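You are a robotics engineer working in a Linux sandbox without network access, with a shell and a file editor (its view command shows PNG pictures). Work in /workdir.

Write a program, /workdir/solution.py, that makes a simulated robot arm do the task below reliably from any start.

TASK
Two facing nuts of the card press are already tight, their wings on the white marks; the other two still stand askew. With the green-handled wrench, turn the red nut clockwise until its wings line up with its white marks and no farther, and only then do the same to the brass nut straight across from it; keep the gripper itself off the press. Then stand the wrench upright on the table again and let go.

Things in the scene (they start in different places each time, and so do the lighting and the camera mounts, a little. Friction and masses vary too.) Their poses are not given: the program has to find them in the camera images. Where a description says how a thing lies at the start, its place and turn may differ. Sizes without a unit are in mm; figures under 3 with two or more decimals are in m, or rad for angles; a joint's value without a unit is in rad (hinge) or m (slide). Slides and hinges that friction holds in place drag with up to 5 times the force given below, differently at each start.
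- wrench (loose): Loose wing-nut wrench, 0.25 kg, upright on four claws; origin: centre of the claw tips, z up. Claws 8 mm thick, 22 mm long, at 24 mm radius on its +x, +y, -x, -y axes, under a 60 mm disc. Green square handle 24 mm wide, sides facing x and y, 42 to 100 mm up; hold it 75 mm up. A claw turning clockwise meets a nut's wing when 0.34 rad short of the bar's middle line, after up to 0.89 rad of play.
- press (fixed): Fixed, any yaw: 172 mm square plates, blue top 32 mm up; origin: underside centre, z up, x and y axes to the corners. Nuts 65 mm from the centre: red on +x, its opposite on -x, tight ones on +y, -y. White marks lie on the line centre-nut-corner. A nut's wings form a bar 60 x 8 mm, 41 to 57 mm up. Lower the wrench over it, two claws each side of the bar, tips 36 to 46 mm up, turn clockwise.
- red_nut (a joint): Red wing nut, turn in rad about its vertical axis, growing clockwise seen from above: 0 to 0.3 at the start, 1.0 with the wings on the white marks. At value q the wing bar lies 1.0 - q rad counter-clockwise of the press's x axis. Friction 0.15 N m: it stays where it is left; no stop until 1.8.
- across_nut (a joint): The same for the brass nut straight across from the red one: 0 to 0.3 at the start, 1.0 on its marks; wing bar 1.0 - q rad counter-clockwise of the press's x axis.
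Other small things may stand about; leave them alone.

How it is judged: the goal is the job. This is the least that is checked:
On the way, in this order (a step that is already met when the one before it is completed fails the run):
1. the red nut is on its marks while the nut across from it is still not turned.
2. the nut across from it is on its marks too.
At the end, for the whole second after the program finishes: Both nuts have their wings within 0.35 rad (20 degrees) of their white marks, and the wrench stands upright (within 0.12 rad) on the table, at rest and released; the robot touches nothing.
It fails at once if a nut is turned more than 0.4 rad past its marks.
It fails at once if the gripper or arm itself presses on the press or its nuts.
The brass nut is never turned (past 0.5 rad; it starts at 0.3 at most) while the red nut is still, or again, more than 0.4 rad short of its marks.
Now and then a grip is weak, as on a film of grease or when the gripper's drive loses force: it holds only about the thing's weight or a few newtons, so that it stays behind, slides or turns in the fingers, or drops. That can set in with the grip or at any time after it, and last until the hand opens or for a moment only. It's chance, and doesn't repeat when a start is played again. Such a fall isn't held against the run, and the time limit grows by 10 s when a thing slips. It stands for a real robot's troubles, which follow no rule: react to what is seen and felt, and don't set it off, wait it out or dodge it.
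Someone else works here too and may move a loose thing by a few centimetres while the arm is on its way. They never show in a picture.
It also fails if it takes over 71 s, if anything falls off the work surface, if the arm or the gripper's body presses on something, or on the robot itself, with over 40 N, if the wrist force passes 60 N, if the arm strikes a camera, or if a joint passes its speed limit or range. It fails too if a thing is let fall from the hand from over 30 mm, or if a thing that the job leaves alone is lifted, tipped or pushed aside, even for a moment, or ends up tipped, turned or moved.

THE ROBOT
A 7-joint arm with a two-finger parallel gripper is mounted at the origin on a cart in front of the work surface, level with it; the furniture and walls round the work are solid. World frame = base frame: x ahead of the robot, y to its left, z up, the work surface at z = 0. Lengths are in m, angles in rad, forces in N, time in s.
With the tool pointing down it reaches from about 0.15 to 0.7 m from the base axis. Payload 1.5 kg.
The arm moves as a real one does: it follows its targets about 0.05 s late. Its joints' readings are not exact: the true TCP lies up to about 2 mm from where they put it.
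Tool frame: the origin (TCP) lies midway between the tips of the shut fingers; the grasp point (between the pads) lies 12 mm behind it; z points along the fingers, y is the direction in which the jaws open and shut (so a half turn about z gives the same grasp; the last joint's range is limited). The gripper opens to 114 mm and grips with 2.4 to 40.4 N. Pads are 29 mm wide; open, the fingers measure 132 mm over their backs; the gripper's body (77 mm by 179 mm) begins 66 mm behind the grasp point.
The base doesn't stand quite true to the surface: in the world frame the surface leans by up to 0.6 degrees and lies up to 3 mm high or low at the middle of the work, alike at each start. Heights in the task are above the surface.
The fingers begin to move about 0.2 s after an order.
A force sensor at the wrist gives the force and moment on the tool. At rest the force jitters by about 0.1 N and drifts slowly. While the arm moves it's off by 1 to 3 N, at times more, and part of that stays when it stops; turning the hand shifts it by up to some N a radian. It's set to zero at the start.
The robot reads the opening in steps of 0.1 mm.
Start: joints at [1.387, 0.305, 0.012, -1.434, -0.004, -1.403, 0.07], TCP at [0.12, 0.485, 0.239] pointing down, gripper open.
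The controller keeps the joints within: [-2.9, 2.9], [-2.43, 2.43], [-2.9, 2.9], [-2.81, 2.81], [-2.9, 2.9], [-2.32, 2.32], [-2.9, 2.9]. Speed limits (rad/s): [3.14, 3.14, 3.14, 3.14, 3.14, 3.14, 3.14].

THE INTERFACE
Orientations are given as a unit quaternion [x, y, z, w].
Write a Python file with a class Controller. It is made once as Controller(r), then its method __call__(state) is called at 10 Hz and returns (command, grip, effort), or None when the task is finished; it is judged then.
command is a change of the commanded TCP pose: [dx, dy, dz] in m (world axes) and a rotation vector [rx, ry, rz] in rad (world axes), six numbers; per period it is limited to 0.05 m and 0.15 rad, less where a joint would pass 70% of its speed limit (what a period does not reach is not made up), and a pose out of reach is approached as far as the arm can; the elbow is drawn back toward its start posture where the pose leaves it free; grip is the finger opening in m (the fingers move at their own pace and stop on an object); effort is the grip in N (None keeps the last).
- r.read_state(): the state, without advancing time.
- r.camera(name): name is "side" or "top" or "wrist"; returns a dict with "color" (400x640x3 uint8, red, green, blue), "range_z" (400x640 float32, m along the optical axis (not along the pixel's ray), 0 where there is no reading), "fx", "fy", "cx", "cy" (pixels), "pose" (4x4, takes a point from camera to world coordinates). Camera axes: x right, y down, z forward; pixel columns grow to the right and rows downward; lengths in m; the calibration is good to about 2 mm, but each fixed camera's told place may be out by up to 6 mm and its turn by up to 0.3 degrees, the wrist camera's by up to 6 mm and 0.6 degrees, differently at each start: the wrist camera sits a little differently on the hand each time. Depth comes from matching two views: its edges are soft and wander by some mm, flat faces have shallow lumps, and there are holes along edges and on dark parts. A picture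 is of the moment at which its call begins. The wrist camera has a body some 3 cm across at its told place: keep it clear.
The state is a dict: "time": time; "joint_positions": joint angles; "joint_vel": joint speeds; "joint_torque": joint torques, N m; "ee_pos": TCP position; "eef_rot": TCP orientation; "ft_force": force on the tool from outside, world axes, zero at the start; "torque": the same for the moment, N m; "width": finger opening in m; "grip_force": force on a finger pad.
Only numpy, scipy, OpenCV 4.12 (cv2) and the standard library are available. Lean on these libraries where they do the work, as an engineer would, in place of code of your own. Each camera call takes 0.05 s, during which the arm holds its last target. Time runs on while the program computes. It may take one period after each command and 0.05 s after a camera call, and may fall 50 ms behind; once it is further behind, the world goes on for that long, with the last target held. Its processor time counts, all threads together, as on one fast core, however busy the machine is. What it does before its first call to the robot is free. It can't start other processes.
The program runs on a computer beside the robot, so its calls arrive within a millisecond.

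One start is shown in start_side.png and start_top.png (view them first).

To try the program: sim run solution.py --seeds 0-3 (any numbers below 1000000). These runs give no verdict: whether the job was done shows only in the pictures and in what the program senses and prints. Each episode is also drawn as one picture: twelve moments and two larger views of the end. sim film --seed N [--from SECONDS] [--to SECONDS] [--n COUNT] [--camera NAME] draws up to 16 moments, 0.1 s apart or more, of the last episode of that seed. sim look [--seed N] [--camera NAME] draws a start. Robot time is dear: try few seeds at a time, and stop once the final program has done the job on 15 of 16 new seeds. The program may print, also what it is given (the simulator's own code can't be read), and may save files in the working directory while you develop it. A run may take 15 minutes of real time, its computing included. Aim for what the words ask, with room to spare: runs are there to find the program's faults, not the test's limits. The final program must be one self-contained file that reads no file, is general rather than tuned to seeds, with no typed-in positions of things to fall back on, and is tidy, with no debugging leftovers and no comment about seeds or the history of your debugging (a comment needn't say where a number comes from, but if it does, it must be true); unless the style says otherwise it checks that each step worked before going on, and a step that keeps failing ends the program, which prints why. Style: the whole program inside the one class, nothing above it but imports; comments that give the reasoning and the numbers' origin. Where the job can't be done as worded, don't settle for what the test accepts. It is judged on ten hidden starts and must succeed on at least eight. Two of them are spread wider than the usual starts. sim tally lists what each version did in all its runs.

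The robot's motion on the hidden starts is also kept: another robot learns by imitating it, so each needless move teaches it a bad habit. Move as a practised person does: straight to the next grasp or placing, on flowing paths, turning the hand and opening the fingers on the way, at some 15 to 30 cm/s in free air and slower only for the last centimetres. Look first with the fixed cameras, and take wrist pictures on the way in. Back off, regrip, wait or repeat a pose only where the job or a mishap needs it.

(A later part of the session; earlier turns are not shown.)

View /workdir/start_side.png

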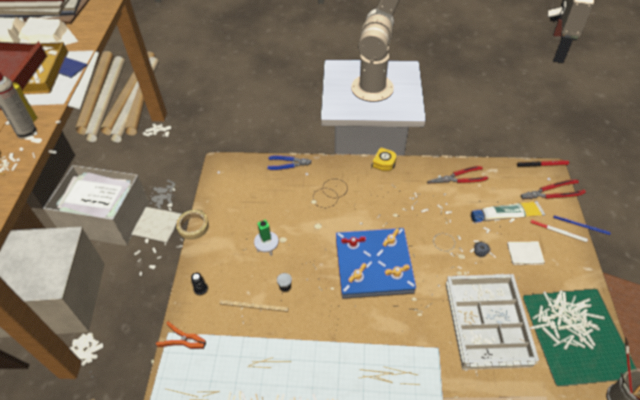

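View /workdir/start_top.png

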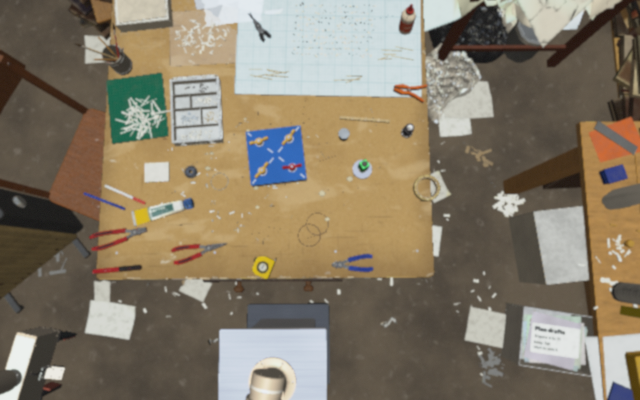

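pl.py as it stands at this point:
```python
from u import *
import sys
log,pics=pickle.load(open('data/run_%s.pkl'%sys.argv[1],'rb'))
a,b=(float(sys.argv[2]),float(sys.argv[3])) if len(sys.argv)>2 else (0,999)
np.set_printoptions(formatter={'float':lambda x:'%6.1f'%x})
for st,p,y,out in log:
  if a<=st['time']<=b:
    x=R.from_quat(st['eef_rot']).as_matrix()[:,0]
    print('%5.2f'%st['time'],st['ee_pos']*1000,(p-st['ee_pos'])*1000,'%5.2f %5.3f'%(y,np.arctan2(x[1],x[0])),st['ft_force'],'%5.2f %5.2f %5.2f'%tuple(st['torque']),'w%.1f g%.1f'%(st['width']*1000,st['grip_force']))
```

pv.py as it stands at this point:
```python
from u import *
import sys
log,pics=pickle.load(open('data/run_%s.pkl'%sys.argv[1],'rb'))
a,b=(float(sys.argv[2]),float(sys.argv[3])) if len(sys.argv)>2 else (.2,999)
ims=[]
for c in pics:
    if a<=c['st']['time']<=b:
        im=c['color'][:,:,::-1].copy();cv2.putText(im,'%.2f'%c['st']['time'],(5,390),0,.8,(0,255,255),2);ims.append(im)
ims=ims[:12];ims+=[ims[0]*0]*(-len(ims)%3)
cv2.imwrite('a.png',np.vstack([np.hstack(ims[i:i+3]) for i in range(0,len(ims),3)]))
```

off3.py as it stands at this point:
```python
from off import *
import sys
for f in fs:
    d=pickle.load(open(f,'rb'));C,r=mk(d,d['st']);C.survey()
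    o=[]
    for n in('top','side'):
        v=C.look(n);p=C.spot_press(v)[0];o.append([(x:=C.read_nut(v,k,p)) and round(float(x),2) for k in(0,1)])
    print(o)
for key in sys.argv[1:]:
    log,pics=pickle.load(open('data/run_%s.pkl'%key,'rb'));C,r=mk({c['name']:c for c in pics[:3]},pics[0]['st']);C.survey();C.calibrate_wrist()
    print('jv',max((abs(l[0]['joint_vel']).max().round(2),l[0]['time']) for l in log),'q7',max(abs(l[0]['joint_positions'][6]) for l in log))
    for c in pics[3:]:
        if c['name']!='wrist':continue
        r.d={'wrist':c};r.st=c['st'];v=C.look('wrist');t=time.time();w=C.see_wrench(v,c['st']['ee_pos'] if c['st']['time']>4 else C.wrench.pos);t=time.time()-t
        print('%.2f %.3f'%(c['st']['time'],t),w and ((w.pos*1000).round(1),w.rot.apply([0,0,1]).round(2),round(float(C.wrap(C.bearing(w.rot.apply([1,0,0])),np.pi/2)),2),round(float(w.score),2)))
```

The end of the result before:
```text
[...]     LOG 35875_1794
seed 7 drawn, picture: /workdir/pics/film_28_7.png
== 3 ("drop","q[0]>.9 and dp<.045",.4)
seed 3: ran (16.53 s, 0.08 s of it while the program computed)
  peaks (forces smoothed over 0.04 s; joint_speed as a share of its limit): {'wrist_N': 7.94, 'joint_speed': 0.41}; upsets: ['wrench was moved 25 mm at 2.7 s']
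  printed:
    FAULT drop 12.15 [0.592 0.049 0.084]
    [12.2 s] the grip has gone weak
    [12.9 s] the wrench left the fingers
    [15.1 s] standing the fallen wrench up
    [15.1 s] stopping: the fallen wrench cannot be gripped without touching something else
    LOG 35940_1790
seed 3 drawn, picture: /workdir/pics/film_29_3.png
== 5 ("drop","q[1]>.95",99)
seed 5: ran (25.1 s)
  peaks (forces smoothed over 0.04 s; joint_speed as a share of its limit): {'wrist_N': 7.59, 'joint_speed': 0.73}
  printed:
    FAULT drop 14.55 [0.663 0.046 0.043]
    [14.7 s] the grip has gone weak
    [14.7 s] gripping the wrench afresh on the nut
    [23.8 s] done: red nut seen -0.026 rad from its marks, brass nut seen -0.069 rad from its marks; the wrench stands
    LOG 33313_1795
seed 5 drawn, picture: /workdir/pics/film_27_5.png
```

```bash
cd /workdir; sim film --seed 7 --from 12 --to 21 --n 16 --camera wrist; python pl.py 35875_1794 12 15.5 | cut -c1-140; python pl.py 35821_1798 9.9 11.2; python pl.py 33313_1795 14.3 18.5;  python pv.py 35940_1790 12 16
```

View /workdir/a.png

```text
picture: /workdir/pics/part_1_7.png
12.05 [ 563.1 -120.3    7.0] [  -0.4    0.5    0.0]  1.29 1.285 [   0.0   -0.1   -0.0] -0.02 -0.00  0.00 w23.9 g40.0
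12.15 [ 563.1 -120.3    7.0] [  -0.4    0.3    1.4]  1.29 1.286 [   0.1   -0.3   -0.4] -0.03  0.00 -0.01 w24.0 g2.5
12.25 [ 562.7 -120.2    7.1] [  -0.2   -0.2    3.6]  1.29 1.291 [   0.8   -0.1   -0.5] -0.00 -0.13  0.05 w24.0 g2.5
12.35 [ 561.3 -120.0    7.3] [   1.0   -1.2    6.4]  1.29 1.289 [  -0.1   -0.1   -2.1]  0.05 -0.02 -0.01 w24.0 g2.5
12.45 [ 560.8 -120.4    8.5] [   1.1   -2.1    8.8]  1.29 1.288 [  -0.2   -0.3   -2.1]  0.05 -0.05  0.01 w24.0 g2.5
12.55 [ 560.8 -121.2   12.5] [   0.5   -3.2    9.2]  1.29 1.288 [  -0.4   -0.1   -2.6]  0.04  0.01  0.01 w24.0 g2.5
12.65 [ 561.3 -122.5   18.0] [  -0.8   -4.8    9.7]  1.29 1.283 [  -0.2    0.9   -2.3]  0.06 -0.00 -0.00 w24.0 g2.5
12.75 [ 561.0 -125.3   24.2] [  -1.6   -6.0   11.3]  1.29 1.283 [   0.1    0.0   -2.1]  0.05 -0.01 -0.01 w24.0 g2.5
12.85 [ 559.9 -129.1   31.8] [  -2.0   -7.3   11.5]  1.29 1.284 [  -0.6    0.6   -2.9]  0.03  0.01  0.01 w24.0 g2.5
12.95 [ 558.5 -134.0   40.2] [  -2.4   -8.8   10.3]  1.29 1.285 [  -0.7    0.5   -1.8]  0.06  0.00 -0.00 w24.0 g2.5
13.05 [ 556.7 -139.8   48.1] [  -2.9  -10.6    8.8]  1.29 1.285 [  -0.2    0.2   -2.4]  0.11 -0.00 -0.01 w24.0 g2.5
13.15 [ 555.0 -147.0   55.0] [  -3.7  -12.1    7.2]  1.29 1.286 [  -0.4    0.7   -2.0]  0.09 -0.01 -0.00 w24.0 g2.5
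13.25 [ 552.9 -155.5   60.9] [  -4.4  -13.0    5.5]  1.29 1.286 [   0.2    1.0   -2.0]  0.08 -0.02  0.00 w24.0 g2.5
13.35 [ 550.4 -164.9   65.5] [  -4.7  -13.4    4.0]  1.29 1.286 [   0.9   -0.5   -1.5]  0.07 -0.02  0.00 w24.0 g2.5
13.45 [ 547.6 -174.6   69.0] [  -4.8  -13.5    2.3]  1.29 1.286 [   0.8    0.2   -1.7]  0.10 -0.01  0.01 w24.0 g2.5
13.55 [ 544.8 -184.5   71.4] [  -4.8  -13.2    0.6]  1.29 1.286 [   0.0   -0.3   -2.3]  0.11 -0.03 -0.00 w24.0 g2.5
13.65 [ 542.0 -194.3   72.6] [  -4.6  -12.5   -1.0]  1.29 1.286 [  -0.5   -0.6   -2.3]  0.09 -0.02  0.00 w24.0 g2.5
13.75 [ 539.2 -203.6   73.5] [  -4.3  -11.4   -3.1]  1.29 1.286 [   0.4   -0.4   -1.8]  0.07 -0.00 -0.00 w24.0 g2.5
13.85 [ 536.9 -212.3   74.3] [  -4.1  -10.0   -5.6]  1.29 1.286 [   0.1    0.4   -2.0]  0.09 -0.03 -0.01 w24.0 g2.5
13.95 [ 534.9 -219.8   74.0] [  -3.9   -8.7   -7.4]  1.29 1.285 [  -0.7    1.1    1.9]  0.25  0.04 -0.02 w24.0 g2.5
14.05 [ 534.9 -226.0   72.9] [  -5.3   -7.5   -8.5]  1.29 1.287 [   0.0    1.2    4.6]  0.32 -0.06  0.02 w24.0 g2.5
14.15 [ 533.7 -231.8   69.6] [  -5.2   -5.3   -6.8]  1.29 1.288 [   0.2    1.3    3.7]  0.23 -0.10  0.00 w24.0 g2.5
14.25 [ 531.9 -236.8   66.3] [  -4.0   -2.4   -4.6]  1.29 1.294 [  -0.0    0.4    2.1]  0.16 -0.07  0.01 w24.0 g2.5
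14.35 [ 530.6 -240.1   64.0] [  -3.0    0.1   -2.7]  1.29 1.291 [   0.4    0.4    1.1]  0.11 -0.06  0.01 w24.0 g2.5
14.45 [ 530.1 -241.5   62.8] [  -2.4    1.5   -1.5]  1.29 1.289 [   0.3    0.6    0.6]  0.10 -0.06  0.01 w24.0 g2.5
14.55 [ 530.0 -241.5   62.2] [  -2.3    1.5   -1.0]  1.29 1.289 [   0.6    0.8    0.6]  0.09 -0.12  0.03 w24.0 g2.5
14.65 [ 529.8 -241.5   62.1] [  -2.1    1.5   -0.8]  1.29 1.289 [   0.7    0.5    0.5]  0.05 -0.16  0.03 w24.0 g2.5
14.75 [ 526.9 -241.3   61.7] [   0.8    1.4   -0.4]  1.29 1.286 [  -0.4    0.1   -0.2]  0.00  0.02  0.00 w31.0 g0.0
14.85 [ 526.3 -241.3   61.6] [   1.3    1.4   -0.3]  1.29 1.285 [   0.2   -0.2    0.0] -0.01  0.01 -0.00 w41.7 g0.0
15.00 [ 526.9 -241.3   61.6] [   0.8    1.3    3.6]  1.29 1.285 [   0.0   -0.2   -0.1]  0.00 -0.02  0.02 w54.8 g0.0
15.15 [ 527.3 -241.1   61.5] [   0.4    1.1   15.3]  1.29 1.285 [   0.2    0.0   -0.2]  0.01 -0.01 -0.02 w56.0 g0.0
15.25 [ 523.3 -239.4   66.1] [   4.4   -0.6   30.3]  1.29 1.285 [   0.5   -0.3   -1.5]  0.00  0.00 -0.01 w56.0 g0.0
15.35 [ 524.9 -240.1   82.7] [   2.8    0.2   33.2]  1.29 1.285 [  -0.5   -0.5    0.1]  0.00 -0.00 -0.00 w56.0 g0.0
15.45 [ 526.8 -240.3  103.6] [   0.9    0.4   31.8]  1.29 1.285 [   0.0    1.2   -0.9] -0.00  0.02  0.02 w56.0 g0.0
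 9.90 [ 558.4   49.9   99.0] [   0.0   -0.9   -0.8]  1.20 1.103 [  -0.6    0.5   -0.3] -0.00  0.02  0.01 w56.0 g0.0
10.00 [ 558.7   49.4   98.8] [  -0.1   -0.4   -0.6]  1.22 1.179 [  -0.1    0.5   -0.4]  0.01  0.00 -0.00 w56.0 g0.0
10.10 [ 558.8   48.6   98.6] [  -0.3    0.4   -0.4]  1.22 1.210 [   0.4    0.3    0.1]  0.01  0.01  0.01 w56.0 g0.0
10.20 [ 558.8   47.6   98.6] [  -0.3    1.4   -0.3]  1.22 1.216 [  -0.0    0.2   -0.2] -0.00 -0.01  0.00 w49.1 g0.0
10.30 [ 558.6   47.8   98.5] [  -0.1    1.2   -0.3]  1.22 1.217 [   0.2   -0.1    0.1]  0.02 -0.01  0.00 w38.2 g0.0
10.40 [ 558.5   48.4   98.4] [   0.0    0.6   -0.2]  1.22 1.218 [  -0.1    0.2    0.1]  0.01 -0.00  0.00 w27.0 g0.0
10.50 [ 558.3   48.5   98.4] [  -0.2    2.2    1.8]  1.18 1.217 [   0.0    0.1    0.1] -0.01 -0.00 -0.01 w24.0 g40.0
10.60 [ 558.3   48.8   98.5] [  -0.3    1.9    3.7]  1.10 1.198 [   0.9   -1.1   -2.3] -0.24 -0.19  0.04 w24.0 g40.0
10.70 [ 557.8   49.8   99.7] [   0.2    0.9    1.4]  1.06 1.143 [   2.3   -1.0    0.1] -0.17 -0.41  0.17 w24.5 g9.2
10.85 [ 557.8   49.6  100.9] [   0.2    1.0   -1.8]  1.06 1.100 [   2.1   -0.8   -3.5] -0.03 -0.52  0.68 w24.6 g39.9
10.95 [ 557.8   50.0  101.0] [   0.2    0.7   -4.0]  1.06 1.081 [   2.4   -2.4   -5.1] -0.52 -0.49  0.64 w24.7 g40.0
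11.05 [ 558.1   49.7  100.9] [  -0.0    1.0   -6.1]  1.06 1.069 [   0.5   -0.7   -0.5] -0.04 -0.04  0.63 w24.6 g40.0
11.15 [ 558.1   49.9  100.7] [  -0.1    0.8   -3.0]  1.06 1.067 [  -0.5   -1.6    5.4] -0.34  0.05  0.64 w24.6 g40.0
14.35 [ 663.1   46.6  103.7] [   0.4    0.5   -0.9] -1.01 -0.884 [   0.9   -1.5   -3.4] -0.21 -0.10  0.57 w24.0 g40.0
14.45 [ 663.1   46.6  103.7] [   0.4    0.5   -0.9] -1.05 -0.947 [   1.0   -1.2   -2.8] -0.22 -0.11  0.56 w24.0 g40.0
14.55 [ 663.1   46.6  103.7] [   0.4    0.6   -0.9] -1.05 -0.995 [   0.6   -1.5   -2.6] -0.21 -0.10  0.53 w24.0 g40.0
14.65 [ 662.8   47.1  103.5] [   0.7   -0.0   -2.7] -1.05 -1.033 [   0.9   -0.1   -2.6] -0.02 -0.08  0.07 w25.4 g2.4
14.80 [ 662.9   47.5  103.4] [   0.6   -0.4   -4.6] -1.05 -1.041 [   0.2   -0.9   -1.9] -0.08 -0.01  0.07 w25.5 g2.4
14.90 [ 663.0   47.8  102.9] [   0.5   -0.7   -5.9] -1.05 -1.044 [  -0.3   -0.8   -2.0] -0.08  0.05  0.08 w25.6 g2.4
15.00 [ 663.5   47.7  100.9] [  -0.0   -0.6   -5.9] -1.05 -1.047 [  -0.1   -0.4   -2.5] -0.08  0.16  0.04 w25.7 g2.4
15.10 [ 663.6   47.3   98.4] [  -0.1   -0.2   -5.4] -1.05 -1.048 [  -0.4   -0.1   -2.6] -0.08  0.18  0.04 w25.7 g2.4
15.20 [ 663.7   46.5   96.9] [  -0.2    0.7   -1.9] -1.05 -1.049 [  -1.8   -0.4    2.5] -0.01  0.33  0.04 w25.7 g2.4
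15.30 [ 664.3   46.5   96.7] [  -0.9    0.7    0.2] -1.05 -1.048 [  -1.1   -0.7    1.0] -0.08  0.25  0.05 w25.8 g2.4
15.40 [ 664.2   46.5   96.9] [  -0.7    0.6    0.0] -1.05 -1.049 [   0.1   -0.8   -2.5] -0.14  0.03  0.07 w25.8 g2.4
15.50 [ 664.1   46.1   97.0] [  -0.6    1.1   -0.1] -1.05 -1.046 [   0.1   -0.6   -3.5] -0.07 -0.03  0.20 w25.2 g17.5
15.60 [ 664.1   46.1   97.1] [  -0.6    1.1   -0.2] -1.05 -1.047 [   0.3   -0.6   -4.8] -0.14 -0.05  0.21 w25.2 g18.3
15.70 [ 664.7   46.0   99.7] [  -1.3    1.1   -2.8] -1.05 -1.057 [   0.5   -0.9   -0.5] -0.09 -0.02 -0.03 w32.2 g0.0
15.80 [ 665.1   46.2  101.0] [  -1.7    1.0   -1.2] -1.05 -1.052 [   0.5   -0.5   -0.1] -0.06 -0.00 -0.02 w42.9 g0.0
15.90 [ 665.0   46.6  101.8] [  -1.5    0.5    6.9] -1.05 -1.051 [   0.0   -0.7   -0.3] -0.04 -0.02 -0.02 w53.2 g0.0
16.00 [ 661.3   46.7  104.7] [   2.2    0.4   18.7] -1.05 -1.051 [   0.2   -0.9   -0.7] -0.05 -0.01 -0.02 w55.7 g0.0
16.10 [ 660.3   46.7  115.5] [   3.2    0.5   16.6] -1.05 -1.051 [   0.6   -0.5    0.2] -0.05 -0.01 -0.02 w56.0 g0.0
16.20 [ 663.6   46.7  129.7] [  -0.1    0.4    5.4] -1.05 -1.051 [   1.0   -0.5    0.1] -0.05 -0.08 -0.03 w56.0 g0.0
16.30 [ 662.7   46.7  135.9] [   0.8    0.5   -0.8] -1.05 -1.051 [   0.6   -0.6    0.5] -0.05 -0.01 -0.01 w56.0 g0.0
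16.50 [ 663.3   46.9  136.6] [   0.2    0.2   -1.5] -1.03 -1.051 [   0.7   -0.6    0.0] -0.07 -0.03 -0.04 w56.0 g0.0
16.65 [ 664.1   47.3  136.2] [  -0.6   -0.2   -1.1] -0.97 -1.045 [   0.1   -0.3    0.0] -0.03 -0.02 -0.03 w56.0 g0.0
16.75 [ 665.0   47.7  136.5] [  -1.6   -0.6   -1.4] -0.88 -1.005 [   0.2   -0.6    0.6] -0.07 -0.03 -0.02 w56.0 g0.0
16.85 [ 664.9   48.1  136.5] [  -1.5   -1.1   -1.4] -0.76 -0.925 [   0.3   -0.5   -0.3] -0.04 -0.04 -0.01 w56.0 g0.0
16.95 [ 664.5   48.6  136.2] [  -1.2   -1.6   -1.1] -0.64 -0.815 [   0.4   -0.7    0.3] -0.06 -0.02 -0.02 w56.0 g0.0
17.05 [ 664.2   48.4  136.0] [  -0.9   -1.4   -0.9] -0.52 -0.696 [   0.7   -0.3    0.6] -0.06 -0.02 -0.02 w56.0 g0.0
17.15 [ 663.9   47.7  135.8] [  -0.8   -0.8   -0.7] -0.40 -0.576 [   1.4   -0.9    0.4] -0.04 -0.02 -0.02 w56.0 g0.0
17.25 [ 663.7   47.3  135.6] [  -0.6   -0.4   -0.5] -0.28 -0.455 [   1.2   -0.3    1.0] -0.01 -0.03 -0.02 w56.0 g0.0
17.35 [ 663.6   47.0  135.5] [  -0.5   -0.2   -0.4] -0.16 -0.337 [   0.4   -0.6    0.9] -0.04 -0.04 -0.01 w56.0 g0.0
17.45 [ 663.4   46.9  135.4] [  -0.4   -0.2   -0.3] -0.04 -0.220 [   0.2   -0.0    0.1] -0.06 -0.04 -0.02 w56.0 g0.0
17.55 [ 663.3   46.9  135.4] [  -0.3   -0.1   -0.3]  0.08 -0.102 [   0.0   -0.9    1.0] -0.03 -0.03  0.00 w56.0 g0.0
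17.65 [ 663.2   46.8  135.3] [  -0.3   -0.1   -0.2]  0.20 0.016 [  -0.6   -0.7   -0.5] -0.02 -0.03 -0.01 w56.0 g0.0
17.75 [ 663.1   46.7  135.3] [  -0.3   -0.1   -0.2]  0.32 0.134 [   0.9    0.3   -1.7] -0.04 -0.05 -0.01 w56.0 g0.0
17.85 [ 663.1   46.7  135.2] [  -0.3   -0.1   -0.1]  0.44 0.253 [  -0.3   -1.3   -0.6] -0.03 -0.06 -0.04 w56.0 g0.0
17.95 [ 663.1   46.6  135.2] [  -0.4   -0.1   -3.2]  0.53 0.371 [   0.6   -0.9   -0.4] -0.01 -0.03  0.01 w56.0 g0.0
18.05 [ 662.9   46.4  134.0] [  -0.2    0.1  -11.1]  0.59 0.479 [   0.9    0.5    0.9] -0.02 -0.01 -0.00 w56.0 g0.0
18.15 [ 663.3   45.8  129.6] [  -0.6    0.7  -18.2]  0.61 0.555 [   0.2   -0.5    0.7] -0.01 -0.05  0.00 w56.0 g0.0
18.25 [ 663.1   44.2  122.0] [  -0.4    2.4  -19.8]  0.61 0.592 [  -0.1    0.2    0.2] -0.01 -0.03  0.00 w56.0 g0.0
18.35 [ 662.8   43.2  110.3] [  -0.1    3.3  -11.1]  0.61 0.600 [  -0.1    0.4    0.3] -0.02 -0.03  0.00 w56.0 g0.0
18.45 [ 661.8   42.5  101.9] [   0.9    4.0   -2.7]  0.61 0.599 [   0.5   -0.6   -0.4] -0.03 -0.03 -0.01 w56.0 g0.0
```

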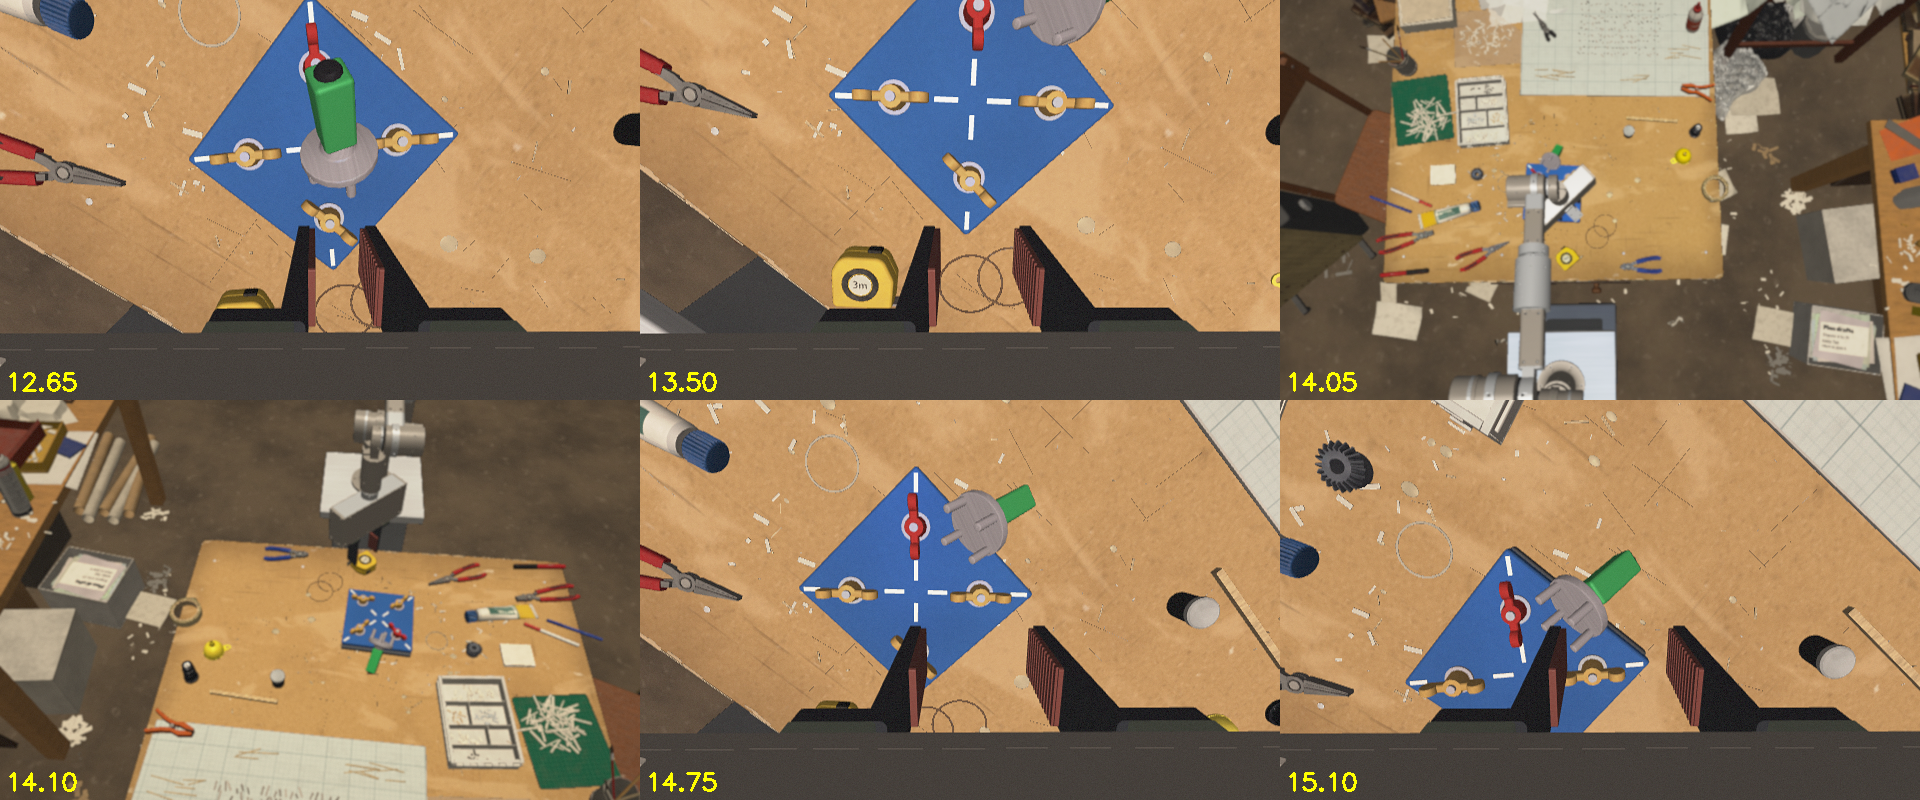

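View /workdir/pics/part_1_7.png

```bash
cd /workdir; OMP_NUM_THREADS=1 python off3.py 35940_1790 35875_1794 | sed 's/array//g' | tail -n +9
```

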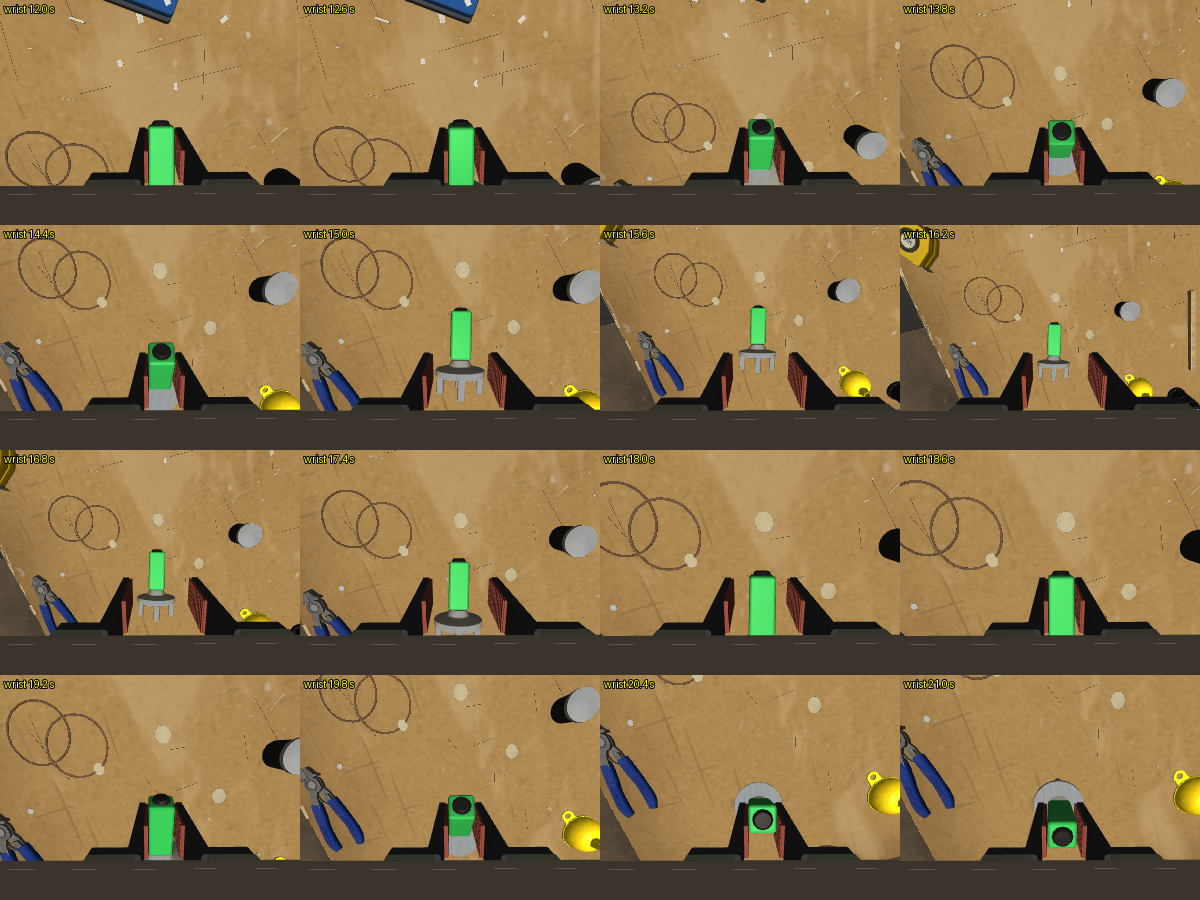

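```text
jv (np.float64(1.28), 12.45) q7 1.119329086898749
2.75 0.031 (([ 406.4, -303.3,   -1.9]), ([-0.  ,  0.01,  1.  ]), 0.25, 0.98)
3.10 0.017 (([ 408. , -300.9,   -1.7]), ([-0.01, -0.  ,  1.  ]), 0.25, 0.99)
3.55 0.016 (([ 409.4, -300.3,   -0.8]), ([-0.01, -0.02,  1.  ]), 0.23, 0.99)
5.30 0.024 (([ 404.7, -298. ,   22.8]), ([ 0.  , -0.02,  1.  ]), 0.2, 0.99)
6.05 0.022 (([ 463.2, -209.4,   85.7]), ([-0.01, -0.01,  1.  ]), 0.38, 1.0)
6.70 0.020 (([540.3, -74.1,  87.1]), ([-0.01, -0.01,  1.  ]), 0.59, 1.0)
7.35 0.022 (([610. ,  61.6,  85. ]), ([-0.01, -0.02,  1.  ]), 0.74, 1.0)
11.60 0.028 (([610.5,  66.8,  53.3]), ([-0.02, -0.  ,  1.  ]), -0.18, 1.0)
12.65 0.022 (([556.9,   0.6,  51.5]), ([0.47, 0.51, 0.71]), -0.61, 0.99)
13.50 0.002 None
14.75 0.060 (([627.5,  32.9,  79.8]), ([ 0.72, -0.25, -0.64]), -0.36, 0.98)
15.10 0.058 (([628.7,  33.5,  81.5]), ([ 0.71, -0.26, -0.65]), -0.37, 0.97)
jv (np.float64(1.57), 27.8) q7 1.80768687630689
2.95 0.019 (([ 519.1, -349.2,   -0.7]), ([-0.  , -0.01,  1.  ]), 0.59, 0.98)
3.40 0.016 (([ 519.6, -347.1,   -1.1]), ([-0.01, -0.02,  1.  ]), 0.58, 0.99)
3.85 0.017 (([ 519.7, -348.9,   -0.6]), ([-0.01, -0.01,  1.  ]), 0.5, 0.99)
5.80 0.024 (([ 516.1, -347.4,   19.9]), ([0., 0., 1.]), 0.58, 0.99)
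6.45 0.016 (([ 534.6, -274.2,   77.3]), ([-0.01, -0.01,  1.  ]), 0.77, 0.99)
7.80 0.050 (([ 533.9, -201.5,   37.4]), ([ 0.3 ,  0.92, -0.24]), 0.07, 0.98)
7.95 0.061 (([ 540. , -202.5,   36.6]), ([ 0.26,  0.94, -0.23]), -0.27, 0.96)
8.10 0.059 (([ 538.5, -201.8,   37. ]), ([ 0.27,  0.93, -0.24]), -0.21, 0.98)
9.05 0.074 (([ 537.9, -202.1,   36.6]), ([ 0.27,  0.93, -0.24]), -0.24, 0.95)
9.50 0.066 (([ 539.3, -198.8,   35.9]), ([ 0.27,  0.93, -0.24]), -0.27, 0.98)
14.85 0.052 (([ 513.7, -289.9,   35.5]), ([ 0.3 ,  0.93, -0.23]), -0.51, 0.99)
15.00 0.062 (([ 513.3, -289.8,   35.5]), ([ 0.29,  0.93, -0.23]), -0.33, 0.99)
15.75 0.073 (([ 513.6, -291. ,   35.6]), ([ 0.28,  0.93, -0.24]), -0.34, 0.98)
21.15 0.023 (([ 501. , -330.1,    0.2]), ([0.01, 0.  , 1.  ]), -0.27, 1.0)
21.30 0.020 (([ 501. , -330.1,   -0.2]), ([0.01, 0.  , 1.  ]), -0.27, 0.99)
22.35 0.024 (([ 496.7, -327.1,   17.3]), ([ 0.01, -0.  ,  1.  ]), -0.26, 1.0)
23.10 0.021 (([ 529.1, -222.2,   74.1]), ([-0.01, -0.  ,  1.  ]), -0.09, 1.0)
23.75 0.022 (([564.3, -64.8,  73.5]), ([-0.01, -0.01,  1.  ]), 0.12, 1.0)
24.20 0.024 (([587.1,  35.4,  72.9]), ([ 0.  , -0.04,  1.  ]), 0.14, 1.0)
27.05 0.023 (([583.6,  34.6,  51.4]), ([-0.02, -0.03,  1.  ]), -0.72, 1.0)
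27.90 0.022 (([570.2, 150.7,  83.5]), ([-0.05, -0.03,  1.  ]), 0.37, 1.0)
31.05 0.023 (([564.9, 160. ,  52.8]), ([-0.02,  0.05,  1.  ]), -0.69, 1.0)
31.80 0.022 (([562.3,  59.6,  81.9]), ([-0.05,  0.03,  1.  ]), -0.66, 1.0)
32.45 0.020 (([ 543. , -104.2,   81.7]), ([-0.04,  0.03,  1.  ]), -0.65, 0.99)
33.00 0.024 (([ 529.1, -244.6,   82.3]), ([-0.04,  0.04,  1.  ]), -0.65, 0.99)
33.45 0.023 (([ 516.4, -342.3,   81.2]), ([-0.02,  0.02,  1.  ]), -0.65, 1.0)
35.90 0.026 (([ 519.2, -349.9,   -0.2]), ([-0., -0.,  1.]), -0.63, 0.99)
```

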